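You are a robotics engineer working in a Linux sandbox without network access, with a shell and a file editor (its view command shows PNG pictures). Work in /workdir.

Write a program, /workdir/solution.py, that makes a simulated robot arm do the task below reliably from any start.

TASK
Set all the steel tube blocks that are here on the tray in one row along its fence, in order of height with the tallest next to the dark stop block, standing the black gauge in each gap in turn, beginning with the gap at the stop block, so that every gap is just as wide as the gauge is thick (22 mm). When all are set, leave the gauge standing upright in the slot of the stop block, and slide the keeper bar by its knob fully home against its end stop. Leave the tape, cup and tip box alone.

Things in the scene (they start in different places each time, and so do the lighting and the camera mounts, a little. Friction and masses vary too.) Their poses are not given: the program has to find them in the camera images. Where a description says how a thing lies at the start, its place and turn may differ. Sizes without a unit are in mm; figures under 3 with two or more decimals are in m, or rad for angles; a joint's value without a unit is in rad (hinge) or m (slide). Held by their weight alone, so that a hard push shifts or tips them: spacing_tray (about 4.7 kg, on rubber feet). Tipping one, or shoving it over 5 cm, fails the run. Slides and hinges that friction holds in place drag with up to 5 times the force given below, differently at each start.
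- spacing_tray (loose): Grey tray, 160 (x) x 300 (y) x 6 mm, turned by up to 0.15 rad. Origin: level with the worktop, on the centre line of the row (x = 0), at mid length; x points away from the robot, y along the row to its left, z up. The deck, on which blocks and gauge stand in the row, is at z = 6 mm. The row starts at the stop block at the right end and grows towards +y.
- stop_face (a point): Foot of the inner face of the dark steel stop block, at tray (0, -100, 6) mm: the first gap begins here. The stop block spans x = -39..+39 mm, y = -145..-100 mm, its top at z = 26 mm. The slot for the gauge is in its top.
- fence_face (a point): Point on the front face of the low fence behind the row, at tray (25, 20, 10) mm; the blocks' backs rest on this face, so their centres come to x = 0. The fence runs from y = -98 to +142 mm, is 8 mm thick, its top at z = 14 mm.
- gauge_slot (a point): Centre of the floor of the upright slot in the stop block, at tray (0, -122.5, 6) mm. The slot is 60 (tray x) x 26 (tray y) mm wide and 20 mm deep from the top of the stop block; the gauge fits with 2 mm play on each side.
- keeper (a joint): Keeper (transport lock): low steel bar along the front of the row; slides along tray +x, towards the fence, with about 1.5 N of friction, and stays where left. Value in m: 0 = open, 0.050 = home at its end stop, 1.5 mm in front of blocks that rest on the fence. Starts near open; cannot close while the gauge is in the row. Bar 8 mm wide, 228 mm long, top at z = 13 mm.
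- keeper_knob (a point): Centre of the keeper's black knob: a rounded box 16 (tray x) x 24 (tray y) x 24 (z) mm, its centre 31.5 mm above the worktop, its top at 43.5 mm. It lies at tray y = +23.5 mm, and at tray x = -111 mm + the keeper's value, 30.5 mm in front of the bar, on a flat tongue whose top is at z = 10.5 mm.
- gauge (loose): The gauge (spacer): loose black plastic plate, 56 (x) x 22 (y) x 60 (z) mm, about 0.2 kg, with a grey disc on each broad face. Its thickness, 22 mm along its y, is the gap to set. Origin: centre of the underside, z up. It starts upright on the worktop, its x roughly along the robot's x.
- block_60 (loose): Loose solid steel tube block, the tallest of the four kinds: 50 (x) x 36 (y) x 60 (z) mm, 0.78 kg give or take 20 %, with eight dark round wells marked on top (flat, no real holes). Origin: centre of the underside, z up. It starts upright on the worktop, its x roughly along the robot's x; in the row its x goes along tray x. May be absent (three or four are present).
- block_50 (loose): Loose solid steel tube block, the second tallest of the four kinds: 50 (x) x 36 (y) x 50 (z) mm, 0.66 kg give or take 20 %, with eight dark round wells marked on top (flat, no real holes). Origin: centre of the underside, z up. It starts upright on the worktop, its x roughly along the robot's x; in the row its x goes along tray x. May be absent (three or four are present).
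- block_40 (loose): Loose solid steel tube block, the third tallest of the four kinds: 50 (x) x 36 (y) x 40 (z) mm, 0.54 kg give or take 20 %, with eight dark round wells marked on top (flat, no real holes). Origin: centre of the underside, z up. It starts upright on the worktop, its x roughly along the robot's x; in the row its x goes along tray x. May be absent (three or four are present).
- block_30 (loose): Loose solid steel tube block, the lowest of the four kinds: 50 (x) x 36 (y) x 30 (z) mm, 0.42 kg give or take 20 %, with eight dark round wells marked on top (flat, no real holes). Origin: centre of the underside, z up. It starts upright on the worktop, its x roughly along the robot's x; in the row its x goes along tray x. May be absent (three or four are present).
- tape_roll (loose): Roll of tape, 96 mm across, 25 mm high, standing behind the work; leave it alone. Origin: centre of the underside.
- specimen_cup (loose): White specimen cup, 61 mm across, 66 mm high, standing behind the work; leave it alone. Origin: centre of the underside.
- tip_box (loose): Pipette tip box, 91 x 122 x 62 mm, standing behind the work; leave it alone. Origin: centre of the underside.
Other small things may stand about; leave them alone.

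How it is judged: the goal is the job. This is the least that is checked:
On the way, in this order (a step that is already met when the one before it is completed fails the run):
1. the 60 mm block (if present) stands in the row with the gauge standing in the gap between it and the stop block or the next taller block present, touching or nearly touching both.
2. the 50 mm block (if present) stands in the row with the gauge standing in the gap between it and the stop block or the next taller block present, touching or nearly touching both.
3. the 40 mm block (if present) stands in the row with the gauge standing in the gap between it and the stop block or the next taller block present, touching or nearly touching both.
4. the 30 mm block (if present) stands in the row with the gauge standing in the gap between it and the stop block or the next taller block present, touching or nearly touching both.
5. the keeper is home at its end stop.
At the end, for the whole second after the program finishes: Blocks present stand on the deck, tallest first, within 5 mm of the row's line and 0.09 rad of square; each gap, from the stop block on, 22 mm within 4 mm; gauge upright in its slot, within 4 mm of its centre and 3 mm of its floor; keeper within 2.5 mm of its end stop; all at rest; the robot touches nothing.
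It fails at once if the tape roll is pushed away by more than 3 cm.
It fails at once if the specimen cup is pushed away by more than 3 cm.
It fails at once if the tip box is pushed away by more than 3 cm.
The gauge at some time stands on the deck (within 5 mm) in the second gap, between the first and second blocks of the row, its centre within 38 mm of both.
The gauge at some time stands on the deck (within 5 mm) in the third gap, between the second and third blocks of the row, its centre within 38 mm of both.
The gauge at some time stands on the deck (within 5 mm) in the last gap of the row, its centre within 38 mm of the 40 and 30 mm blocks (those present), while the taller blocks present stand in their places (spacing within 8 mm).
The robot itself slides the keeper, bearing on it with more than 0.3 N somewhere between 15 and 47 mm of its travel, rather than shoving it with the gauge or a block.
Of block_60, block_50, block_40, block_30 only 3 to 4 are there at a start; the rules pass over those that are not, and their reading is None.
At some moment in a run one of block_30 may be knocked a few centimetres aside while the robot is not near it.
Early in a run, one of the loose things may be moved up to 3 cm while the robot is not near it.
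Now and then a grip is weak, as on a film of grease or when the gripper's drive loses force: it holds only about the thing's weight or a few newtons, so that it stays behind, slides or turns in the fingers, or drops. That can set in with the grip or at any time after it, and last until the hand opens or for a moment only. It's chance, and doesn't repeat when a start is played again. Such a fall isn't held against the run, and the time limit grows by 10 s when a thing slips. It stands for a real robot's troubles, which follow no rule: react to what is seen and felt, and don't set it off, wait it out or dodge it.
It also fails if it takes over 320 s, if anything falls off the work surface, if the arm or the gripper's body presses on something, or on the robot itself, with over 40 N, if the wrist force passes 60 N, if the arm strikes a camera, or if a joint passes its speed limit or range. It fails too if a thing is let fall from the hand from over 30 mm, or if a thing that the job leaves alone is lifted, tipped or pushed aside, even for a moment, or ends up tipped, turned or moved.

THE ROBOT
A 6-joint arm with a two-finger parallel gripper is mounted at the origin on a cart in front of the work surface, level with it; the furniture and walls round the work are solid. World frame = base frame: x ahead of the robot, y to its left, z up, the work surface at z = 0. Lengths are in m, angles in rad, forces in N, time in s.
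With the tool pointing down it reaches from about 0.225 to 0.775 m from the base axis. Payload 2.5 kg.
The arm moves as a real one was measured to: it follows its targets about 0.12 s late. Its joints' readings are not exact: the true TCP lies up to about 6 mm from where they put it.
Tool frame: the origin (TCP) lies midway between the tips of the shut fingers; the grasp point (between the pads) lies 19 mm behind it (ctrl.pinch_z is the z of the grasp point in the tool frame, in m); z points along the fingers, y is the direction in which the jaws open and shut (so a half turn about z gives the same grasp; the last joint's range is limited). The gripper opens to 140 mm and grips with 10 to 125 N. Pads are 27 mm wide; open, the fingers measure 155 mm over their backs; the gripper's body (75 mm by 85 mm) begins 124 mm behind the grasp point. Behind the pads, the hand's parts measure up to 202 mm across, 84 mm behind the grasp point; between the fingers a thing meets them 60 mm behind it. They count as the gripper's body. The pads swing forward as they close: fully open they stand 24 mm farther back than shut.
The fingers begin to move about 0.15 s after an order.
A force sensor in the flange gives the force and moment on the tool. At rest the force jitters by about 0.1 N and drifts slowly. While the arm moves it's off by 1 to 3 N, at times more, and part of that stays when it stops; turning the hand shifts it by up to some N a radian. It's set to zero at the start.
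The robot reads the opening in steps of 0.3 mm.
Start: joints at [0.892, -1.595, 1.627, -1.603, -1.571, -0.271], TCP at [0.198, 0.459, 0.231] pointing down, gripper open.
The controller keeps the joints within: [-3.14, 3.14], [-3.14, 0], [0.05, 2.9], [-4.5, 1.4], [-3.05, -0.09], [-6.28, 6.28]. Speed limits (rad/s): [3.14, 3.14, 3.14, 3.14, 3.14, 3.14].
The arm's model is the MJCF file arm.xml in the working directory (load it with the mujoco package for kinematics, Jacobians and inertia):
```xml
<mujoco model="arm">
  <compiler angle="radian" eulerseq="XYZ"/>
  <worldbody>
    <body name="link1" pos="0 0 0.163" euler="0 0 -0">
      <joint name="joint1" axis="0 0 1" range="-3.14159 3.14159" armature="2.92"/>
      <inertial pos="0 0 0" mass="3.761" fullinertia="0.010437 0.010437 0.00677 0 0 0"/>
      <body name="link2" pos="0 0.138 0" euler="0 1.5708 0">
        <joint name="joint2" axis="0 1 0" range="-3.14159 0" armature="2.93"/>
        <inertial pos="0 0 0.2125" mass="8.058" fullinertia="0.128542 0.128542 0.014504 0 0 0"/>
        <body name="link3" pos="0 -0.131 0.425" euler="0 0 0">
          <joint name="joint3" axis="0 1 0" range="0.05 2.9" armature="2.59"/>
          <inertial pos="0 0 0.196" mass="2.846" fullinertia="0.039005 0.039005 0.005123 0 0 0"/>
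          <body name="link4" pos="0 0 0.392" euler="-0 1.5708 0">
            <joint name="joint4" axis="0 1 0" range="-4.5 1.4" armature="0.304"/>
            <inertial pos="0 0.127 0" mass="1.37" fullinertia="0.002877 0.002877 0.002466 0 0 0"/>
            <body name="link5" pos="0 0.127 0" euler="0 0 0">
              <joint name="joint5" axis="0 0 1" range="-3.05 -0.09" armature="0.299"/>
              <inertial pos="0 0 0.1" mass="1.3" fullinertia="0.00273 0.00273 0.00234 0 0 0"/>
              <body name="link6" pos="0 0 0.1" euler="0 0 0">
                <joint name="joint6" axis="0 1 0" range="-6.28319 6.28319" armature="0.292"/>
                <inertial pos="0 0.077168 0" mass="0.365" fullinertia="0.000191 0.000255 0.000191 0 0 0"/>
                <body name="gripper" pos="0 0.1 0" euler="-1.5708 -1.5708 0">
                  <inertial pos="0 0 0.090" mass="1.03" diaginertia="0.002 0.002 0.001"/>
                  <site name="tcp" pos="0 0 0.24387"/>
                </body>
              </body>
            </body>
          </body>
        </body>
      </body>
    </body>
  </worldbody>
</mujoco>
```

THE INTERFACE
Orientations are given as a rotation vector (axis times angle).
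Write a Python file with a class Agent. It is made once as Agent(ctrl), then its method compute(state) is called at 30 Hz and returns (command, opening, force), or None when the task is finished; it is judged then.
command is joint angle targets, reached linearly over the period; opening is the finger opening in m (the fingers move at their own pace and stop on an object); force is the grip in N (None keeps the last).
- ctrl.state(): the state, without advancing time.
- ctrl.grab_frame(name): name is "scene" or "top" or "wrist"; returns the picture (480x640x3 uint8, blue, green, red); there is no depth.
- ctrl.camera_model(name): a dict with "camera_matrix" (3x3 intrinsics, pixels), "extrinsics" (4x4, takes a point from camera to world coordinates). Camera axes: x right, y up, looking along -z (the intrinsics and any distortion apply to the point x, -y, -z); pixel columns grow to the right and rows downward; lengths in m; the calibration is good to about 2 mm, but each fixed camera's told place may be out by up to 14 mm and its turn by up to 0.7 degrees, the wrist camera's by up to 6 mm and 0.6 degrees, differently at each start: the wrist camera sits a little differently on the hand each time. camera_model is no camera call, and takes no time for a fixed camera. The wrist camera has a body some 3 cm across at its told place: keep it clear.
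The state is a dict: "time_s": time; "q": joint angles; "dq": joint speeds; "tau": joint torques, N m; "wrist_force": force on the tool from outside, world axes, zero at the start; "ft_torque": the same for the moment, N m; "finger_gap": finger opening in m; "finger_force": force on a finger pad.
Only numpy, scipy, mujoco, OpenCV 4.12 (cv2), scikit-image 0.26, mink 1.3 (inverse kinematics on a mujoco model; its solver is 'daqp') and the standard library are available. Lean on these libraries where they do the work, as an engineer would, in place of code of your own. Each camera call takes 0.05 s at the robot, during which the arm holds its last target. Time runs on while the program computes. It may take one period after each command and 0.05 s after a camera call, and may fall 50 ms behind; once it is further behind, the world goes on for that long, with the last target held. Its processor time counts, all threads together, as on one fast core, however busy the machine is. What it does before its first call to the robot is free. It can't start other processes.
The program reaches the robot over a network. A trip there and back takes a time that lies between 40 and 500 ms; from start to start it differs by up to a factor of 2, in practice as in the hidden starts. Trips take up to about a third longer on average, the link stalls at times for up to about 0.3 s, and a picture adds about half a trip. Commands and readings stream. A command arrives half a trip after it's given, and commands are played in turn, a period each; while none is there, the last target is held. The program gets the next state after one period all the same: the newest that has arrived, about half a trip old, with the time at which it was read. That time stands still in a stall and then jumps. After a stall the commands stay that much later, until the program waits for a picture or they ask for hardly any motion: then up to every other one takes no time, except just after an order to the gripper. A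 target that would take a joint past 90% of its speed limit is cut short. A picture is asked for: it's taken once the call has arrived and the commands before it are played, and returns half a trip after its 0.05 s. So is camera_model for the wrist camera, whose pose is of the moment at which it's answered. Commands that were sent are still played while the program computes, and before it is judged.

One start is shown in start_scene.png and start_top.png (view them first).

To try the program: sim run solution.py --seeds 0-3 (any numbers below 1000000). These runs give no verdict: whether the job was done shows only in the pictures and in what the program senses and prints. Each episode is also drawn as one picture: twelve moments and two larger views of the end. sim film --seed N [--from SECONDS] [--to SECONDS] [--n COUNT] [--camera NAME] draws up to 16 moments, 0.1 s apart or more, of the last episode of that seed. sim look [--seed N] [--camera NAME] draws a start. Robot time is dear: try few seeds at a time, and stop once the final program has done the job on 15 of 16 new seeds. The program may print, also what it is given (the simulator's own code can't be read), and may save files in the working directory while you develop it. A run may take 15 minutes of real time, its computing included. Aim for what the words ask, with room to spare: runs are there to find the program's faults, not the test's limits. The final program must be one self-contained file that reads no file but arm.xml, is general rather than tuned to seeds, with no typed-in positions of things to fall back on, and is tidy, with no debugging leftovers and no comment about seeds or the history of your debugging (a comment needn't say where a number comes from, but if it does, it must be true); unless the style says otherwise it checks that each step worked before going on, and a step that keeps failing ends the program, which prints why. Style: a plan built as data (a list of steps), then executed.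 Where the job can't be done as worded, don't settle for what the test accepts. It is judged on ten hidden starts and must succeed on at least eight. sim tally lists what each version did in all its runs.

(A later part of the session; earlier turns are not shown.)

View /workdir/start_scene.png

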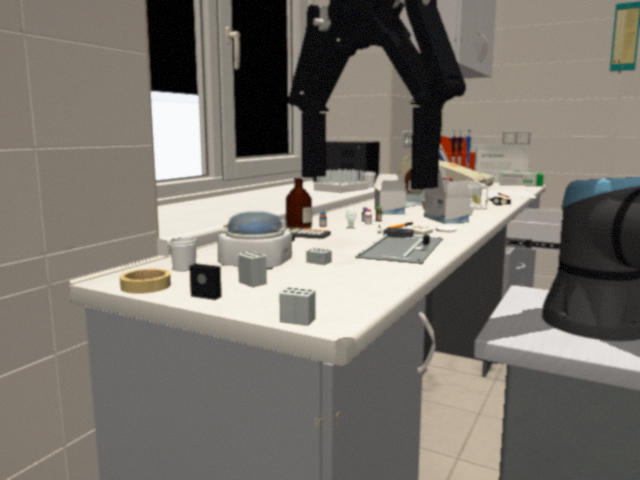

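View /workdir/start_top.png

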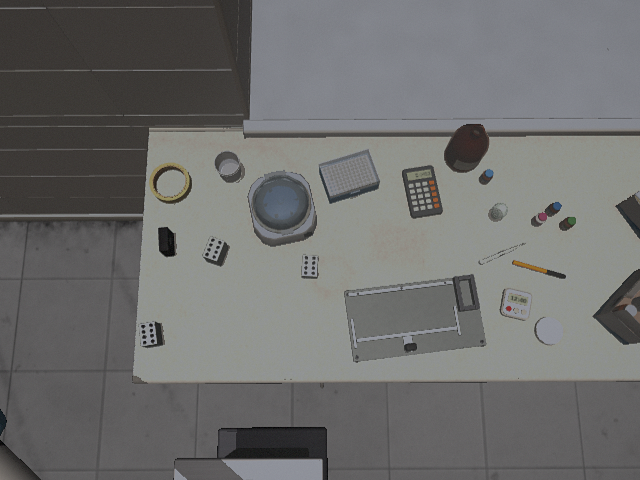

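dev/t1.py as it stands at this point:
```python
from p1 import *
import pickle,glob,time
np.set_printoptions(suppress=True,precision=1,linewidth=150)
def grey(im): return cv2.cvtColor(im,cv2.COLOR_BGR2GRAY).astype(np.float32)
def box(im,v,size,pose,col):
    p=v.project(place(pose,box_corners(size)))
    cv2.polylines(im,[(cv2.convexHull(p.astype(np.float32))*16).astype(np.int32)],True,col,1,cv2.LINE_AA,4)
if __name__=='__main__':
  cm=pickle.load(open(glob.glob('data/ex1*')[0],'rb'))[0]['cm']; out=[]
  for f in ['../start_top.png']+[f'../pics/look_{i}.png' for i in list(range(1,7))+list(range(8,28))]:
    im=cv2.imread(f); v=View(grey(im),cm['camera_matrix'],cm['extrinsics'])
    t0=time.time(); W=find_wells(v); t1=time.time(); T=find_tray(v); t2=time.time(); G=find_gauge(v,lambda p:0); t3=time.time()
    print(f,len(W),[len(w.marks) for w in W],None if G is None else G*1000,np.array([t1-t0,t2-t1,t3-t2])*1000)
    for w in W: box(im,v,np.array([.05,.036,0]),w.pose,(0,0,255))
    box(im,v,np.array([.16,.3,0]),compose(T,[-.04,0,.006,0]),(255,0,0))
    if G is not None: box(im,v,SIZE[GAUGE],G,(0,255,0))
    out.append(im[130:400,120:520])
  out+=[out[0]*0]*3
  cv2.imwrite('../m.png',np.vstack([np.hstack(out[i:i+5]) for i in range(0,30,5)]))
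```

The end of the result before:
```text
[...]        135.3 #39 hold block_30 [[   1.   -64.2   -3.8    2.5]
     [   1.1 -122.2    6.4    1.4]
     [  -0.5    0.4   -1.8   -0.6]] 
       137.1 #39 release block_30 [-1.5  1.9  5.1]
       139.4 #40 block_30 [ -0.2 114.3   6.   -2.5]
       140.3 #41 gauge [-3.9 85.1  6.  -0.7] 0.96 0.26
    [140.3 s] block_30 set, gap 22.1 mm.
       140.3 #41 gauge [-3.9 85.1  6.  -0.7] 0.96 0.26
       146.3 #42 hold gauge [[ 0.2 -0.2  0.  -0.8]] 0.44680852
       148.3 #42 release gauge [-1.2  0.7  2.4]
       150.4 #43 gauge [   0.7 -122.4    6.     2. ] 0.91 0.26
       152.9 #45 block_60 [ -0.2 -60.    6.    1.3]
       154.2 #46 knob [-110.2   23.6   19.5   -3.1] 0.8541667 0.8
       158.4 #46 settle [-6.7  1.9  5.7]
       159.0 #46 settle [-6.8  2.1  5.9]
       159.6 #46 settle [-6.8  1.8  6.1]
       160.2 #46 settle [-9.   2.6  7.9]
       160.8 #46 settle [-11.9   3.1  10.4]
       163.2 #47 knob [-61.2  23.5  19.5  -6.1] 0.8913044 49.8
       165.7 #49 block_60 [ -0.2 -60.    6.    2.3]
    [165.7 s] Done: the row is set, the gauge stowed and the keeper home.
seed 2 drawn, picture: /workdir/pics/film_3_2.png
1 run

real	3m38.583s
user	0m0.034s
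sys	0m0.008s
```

View /workdir/pics/film_3_2.png

```bash
cd /workdir/dev; cat > show.py <<'E'
import sys
from t1 import *
rec,log=pickle.load(open(glob.glob(f'data/run_{sys.argv[1]}*')[0],'rb'))
out=[]
for i in map(int,sys.argv[2:]):
    x=rec[i]; im=cv2.cvtColor(x['g'],cv2.COLOR_GRAY2BGR); v=View(x['g'].astype(np.float32),x['K'],x['cam'])
    cv2.putText(im,f"#{i} {x['t']:.1f}",(5,20),0,.7,(0,0,255),2); out.append(im)
out+=[out[0]*0]*(-len(out)%3)
cv2.imwrite('../m.png',np.vstack([np.hstack(out[i:i+3]) for i in range(0,len(out),3)]))
E
python show.py 2225424 7 8 9 10 11 19 25 26 27 41 42 49
python - <<'E'
import pickle,glob,numpy as np
np.set_printoptions(suppress=True,precision=1,linewidth=200)
rec,l=pickle.load(open(glob.glob(f'data/run_2225424*')[0],'rb'))
l[:,[1,2,3,8,10]]*=1000
for a,b,s in((32.4,36.5,4),(43,44.5,3),(79.5,84,4),(98.5,100.6,3)): print(l[(l[:,0]>a)&(l[:,0]<b)][::s][:,[0,2,3,5,6,7,8,9,10]])
E
```

View /workdir/m.png

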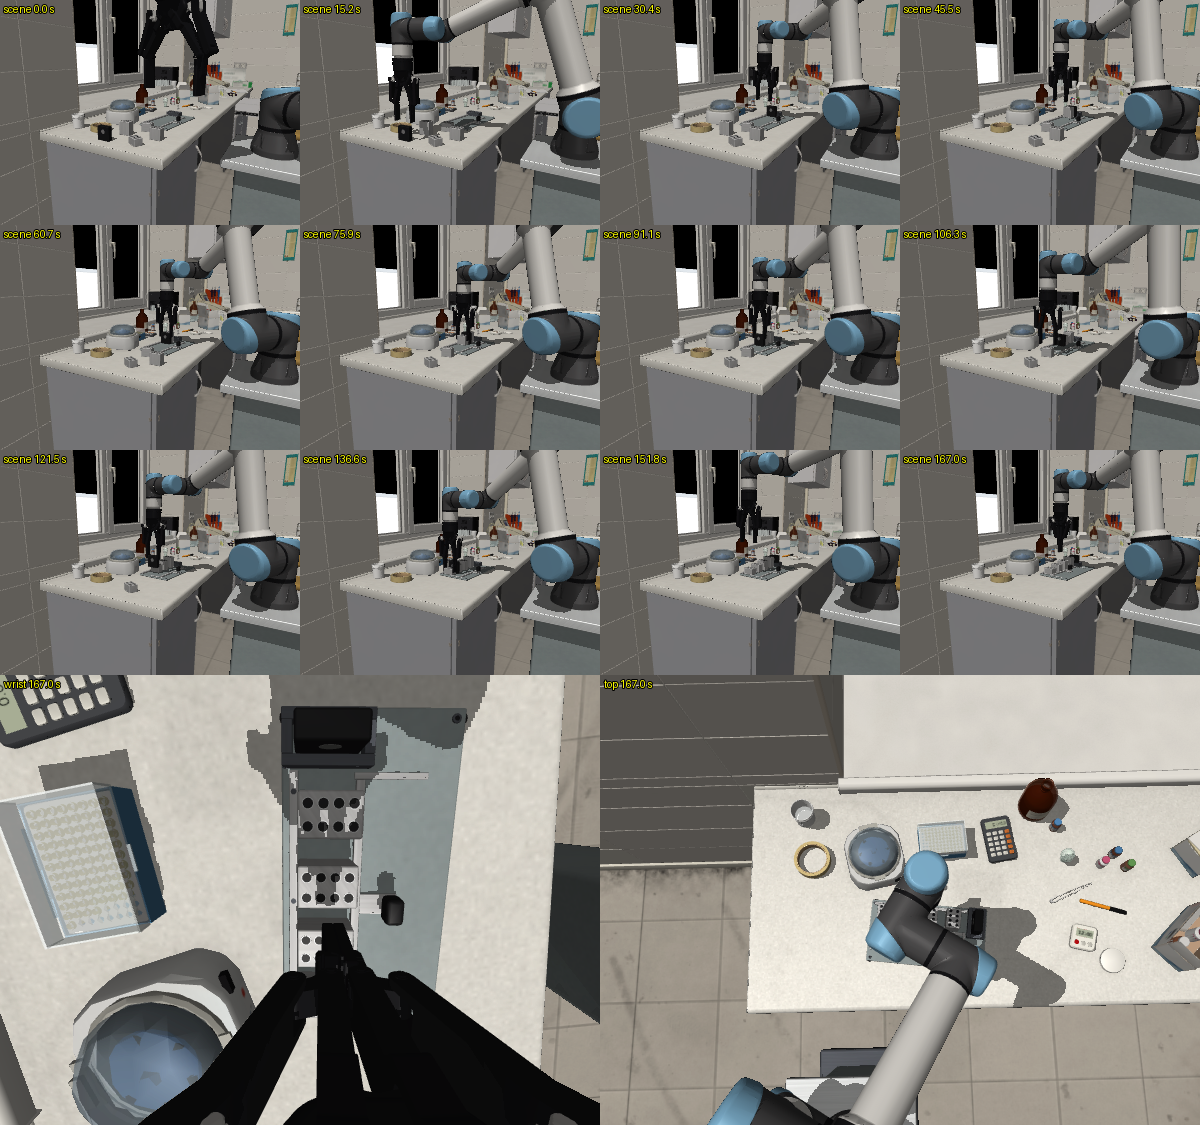

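```text
[[ 32.5 173.9 104.9  -2.3   0.4   0.1  62.    0.   62. ]
 [ 32.6 159.6 101.5  -2.6   0.1  -0.1  62.    0.   62. ]
 [ 32.7 121.7  92.6  -2.3   2.3   0.3  62.    0.   62. ]
 [ 32.9  94.1  86.1  -2.5   2.8   0.2  62.    0.   62. ]
 [ 33.   89.5  85.   -2.5  -1.   -0.9  62.    0.   62. ]
 [ 33.1  89.5  83.1  -3.   -1.   -1.1  62.    0.   62. ]
 [ 33.2  89.5  73.4  -2.4  -0.4   0.3  62.    0.   62. ]
 [ 33.4  89.5  60.2  -2.1   0.8   0.5  62.    0.   62. ]
 [ 33.5  89.5  47.   -2.7   0.1   0.6  62.    0.   62. ]
 [ 33.6  89.5  35.6  -2.5   0.3   0.1  62.    0.   62. ]
 [ 33.8  89.5  32.1  -3.3   0.6  -0.2  62.    0.   62. ]
 [ 33.9  89.5  32.1  -2.8  -0.   -0.7  62.    0.   62. ]
 [ 34.   89.5  32.1  -2.    0.3   0.   62.    0.    0. ]
 [ 34.2  89.5  32.1  -2.1   0.3  -0.   62.    0.    0. ]
 [ 34.3  89.5  32.1  -2.    0.3  -0.1  52.2   0.    0. ]
 [ 34.5  89.5  32.1  -1.9   0.3   2.1  48.8  32.6   0. ]
 [ 34.6  89.5  32.1  -1.7   0.4   2.   48.8  32.6   0. ]
 [ 34.7  89.5  32.4  -2.    0.4   2.   48.8  32.6   0. ]
 [ 34.9  89.5  38.8  -1.6   0.4   1.2  48.8  32.5   0. ]
 [ 35.   89.5  51.2  -2.9   1.   -7.7  48.8  31.8   0. ]
 [ 35.1  89.5  62.9  -2.4   0.6  -8.2  48.8  31.8   0. ]
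 [ 35.2  89.5  67.   -1.9   0.3  -6.6  48.8  31.8   0. ]
 [ 35.4  89.5  67.1  -2.6   0.6  -5.3  48.8  31.8   0. ]
 [ 35.5  89.5  67.1  -1.9   0.5  -6.4  48.8  31.8   0. ]
 [ 35.7  89.5  67.1  -1.9   1.1  -6.8  48.8  31.8   0. ]
 [ 35.8  89.5  70.1  -2.1   0.7  -5.6  48.8  31.8   0. ]
 [ 35.9  89.5  78.7  -2.    0.4  -7.6  48.8  31.8   0. ]
 [ 36.   89.5  80.1  -2.9   0.5  -6.4  48.8  31.8   0. ]
 [ 36.2  86.3  80.1  -2.4   0.9  -6.   48.8  31.8   0. ]
 [ 36.3  72.9  80.1  -2.6   2.   -6.5  48.8  31.8   0. ]
 [ 36.5  52.2  80.1  -2.4   1.2  -6.8  48.8  31.8   0. ]]
[[  43.  -267.2   39.1   -2.4    0.8   -4.6   48.8   32.     0. ]
 [  43.1 -267.3   39.1   -2.5    1.2   -4.1   48.8   32.     0. ]
 [  43.2 -267.3   38.7   -2.4    1.1   -4.4   48.8   32.     0. ]
 [  43.3 -267.3   38.2   -2.7    1.2   -2.9   48.8   32.1    0. ]
 [  43.4 -267.3   38.1   -3.3    2.5    3.    48.8   32.7    0. ]
 [  43.5 -267.3   38.1   -5.1    3.4    7.1   48.8   33.    62. ]
 [  43.6 -267.3   38.1   -4.9    3.6    7.5   48.8   33.    62. ]
 [  43.7 -267.3   38.1   -5.1    3.5    7.5   48.8   33.    62. ]
 [  43.8 -267.3   38.4   -2.1    0.9    0.1   61.5    0.    62. ]
 [  43.8 -267.3   42.3   -2.1    0.9    0.1   61.5    0.    62. ]
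 [  44.  -267.3   52.7   -1.9    0.7    0.2   62.     0.    62. ]
 [  44.1 -267.3   66.8   -2.     0.6    0.1   62.     0.    62. ]
 [  44.2 -267.3   81.1   -2.7    0.5   -0.8   62.     0.    62. ]
 [  44.3 -267.3   94.5   -2.8    0.8   -0.8   62.     0.    62. ]
 [  44.4 -267.3  102.8   -2.6    1.4   -0.    62.     0.    62. ]]
[[  79.5 -234.2   75.1   -2.     1.1    0.1   68.1    0.    68. ]
 [  79.6 -234.2   62.3   -1.9    0.7    0.1   68.1    0.    68. ]
 [  79.8 -234.2   55.8   -1.7    0.5    1.    68.1    0.    68. ]
 [  79.9 -234.2   55.4   -2.3    0.3   -1.    68.1    0.    68. ]
 [  80.  -234.2   55.4   -2.3    0.7   -0.4   68.1    0.    68. ]
 [  80.2 -234.2   55.4   -2.4    0.8   -0.    68.1    0.     0. ]
 [  80.3 -234.2   55.4   -2.7    0.8    0.1   63.9    0.     0. ]
 [  80.5 -234.2   55.4   -2.5    0.8    2.1   54.9   18.8    0. ]
 [  80.6 -234.2   55.4   -2.3    0.6    2.    54.9   18.8    0. ]
 [  80.7 -234.2   55.5   -2.4    0.8    2.    54.9   18.8    0. ]
 [  80.8 -234.2   58.3   -2.3    1.     1.9   54.9   18.8    0. ]
 [  81.  -234.2   68.4   -2.1   -0.6   -2.9   54.9   18.5    0. ]
 [  81.1 -234.2   81.3   -1.7   -0.2   -2.8   54.9   18.5    0. ]
 [  81.2 -234.2   94.3   -2.3    0.2   -1.3   54.9   18.5    0. ]
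 [  81.4 -234.2  107.2   -2.5    1.2   -1.7   54.9   18.5    0. ]
 [  81.5 -234.2  118.7   -1.7    1.6   -2.3   54.9   18.5    0. ]
 [  81.6 -234.2  123.2   -1.2    1.6   -2.    54.9   18.5    0. ]
 [  81.8 -233.9  123.4   -2.     0.3   -1.9   54.9   18.5    0. ]
 [  81.9 -227.   123.4   -2.4    0.7   -2.1   54.9   18.5    0. ]
 [  82.  -209.7  123.4   -2.6   -0.3   -2.3   54.9   18.5    0. ]
 [  82.2 -190.1  123.4   -2.8   -0.3   -2.1   54.9   18.5    0. ]
 [  82.3 -174.8  123.4   -1.9   -0.4   -1.5   54.9   18.5    0. ]
 [  82.5 -170.5  123.4   -2.5    0.6   -1.9   54.9   18.5    0. ]
 [  82.6 -170.5  122.6   -1.8    1.3   -2.6   54.9   18.5    0. ]
 [  82.7 -170.5  115.2   -2.3    0.2   -1.5   54.9   18.5    0. ]
 [  82.8 -170.5  102.8   -2.5    1.    -1.1   54.9   18.5    0. ]
 [  83.  -170.5   90.1   -2.3    0.8   -1.6   54.9   18.5    0. ]
 [  83.1 -170.5   77.6   -3.2    0.9   -1.5   54.9   18.5    0. ]
 [  83.2 -170.5   70.2   -2.5    0.9   -2.7   54.9   18.5    0. ]
 [  83.4 -170.5   69.4   -2.4    0.9   -2.5   54.9   18.5    0. ]
 [  83.5 -170.5   69.4   -2.1    1.    -2.3   54.9   18.5    0. ]
 [  83.6 -170.5   69.4   -2.3    1.2   -2.1   54.9   18.5    0. ]
 [  83.9 -170.5   69.4   -2.6    1.    -1.9   54.9   18.5    0. ]]
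[[ 98.5  -0.5  25.4  -2.8   1.    0.7  62.    0.   62. ]
 [ 98.6  -0.5  16.9  -3.1   0.5   0.1  62.    0.   62. ]
 [ 98.7  -0.5  12.7  -2.6   0.4  -0.   62.    0.   62. ]
 [ 98.8  -0.5  12.1  -2.7   0.4  -0.   62.    0.   62. ]
 [ 98.9  -0.5  12.1  -2.2   0.3   0.6  62.    0.   62. ]
 [ 99.   -0.5  12.1  -2.2   0.2   0.1  62.    0.   62. ]
 [ 99.1  -0.5  12.1  -2.2   0.7   0.4  62.    0.    0. ]
 [ 99.2  -0.5  12.1  -2.1   0.2   0.3  62.    0.    0. ]
 [ 99.3  -0.5  12.1  -6.3   2.4  22.4  49.   28.4   0. ]
 [ 99.4  -0.5  12.1  -2.3   0.6   2.9  48.8  32.1   0. ]
 [ 99.5  -0.5  12.1  -2.2   0.4   2.8  48.8  32.1   0. ]
 [ 99.6  -0.5  12.1  -2.3   0.6   2.3  48.8  32.    0. ]
 [ 99.7  -0.5  13.1  -2.3   0.3   2.5  48.8  32.    0. ]
 [ 99.8  -0.5  18.8  -1.5   0.1  -2.3  48.8  31.6   0. ]
 [ 99.9  -0.5  28.   -2.    0.3  -4.9  48.8  30.6   0. ]
 [100.   -0.5  37.5  -1.9   0.3  -4.6  48.8  30.1   0. ]
 [100.1  -0.5  44.8  -3.   -0.   -3.9  48.2  30.1   0. ]
 [100.2  -0.5  47.   -2.9   0.1  -4.   47.4  30.    0. ]
 [100.3  -0.5  47.   -1.8   0.6   0.2  11.9   0.    0. ]
 [100.4  -0.5  47.   -2.2   0.6   0.    0.    0.    0. ]
 [100.5  -0.5  47.   -2.2   0.6   0.    0.    0.    0. ]]
```

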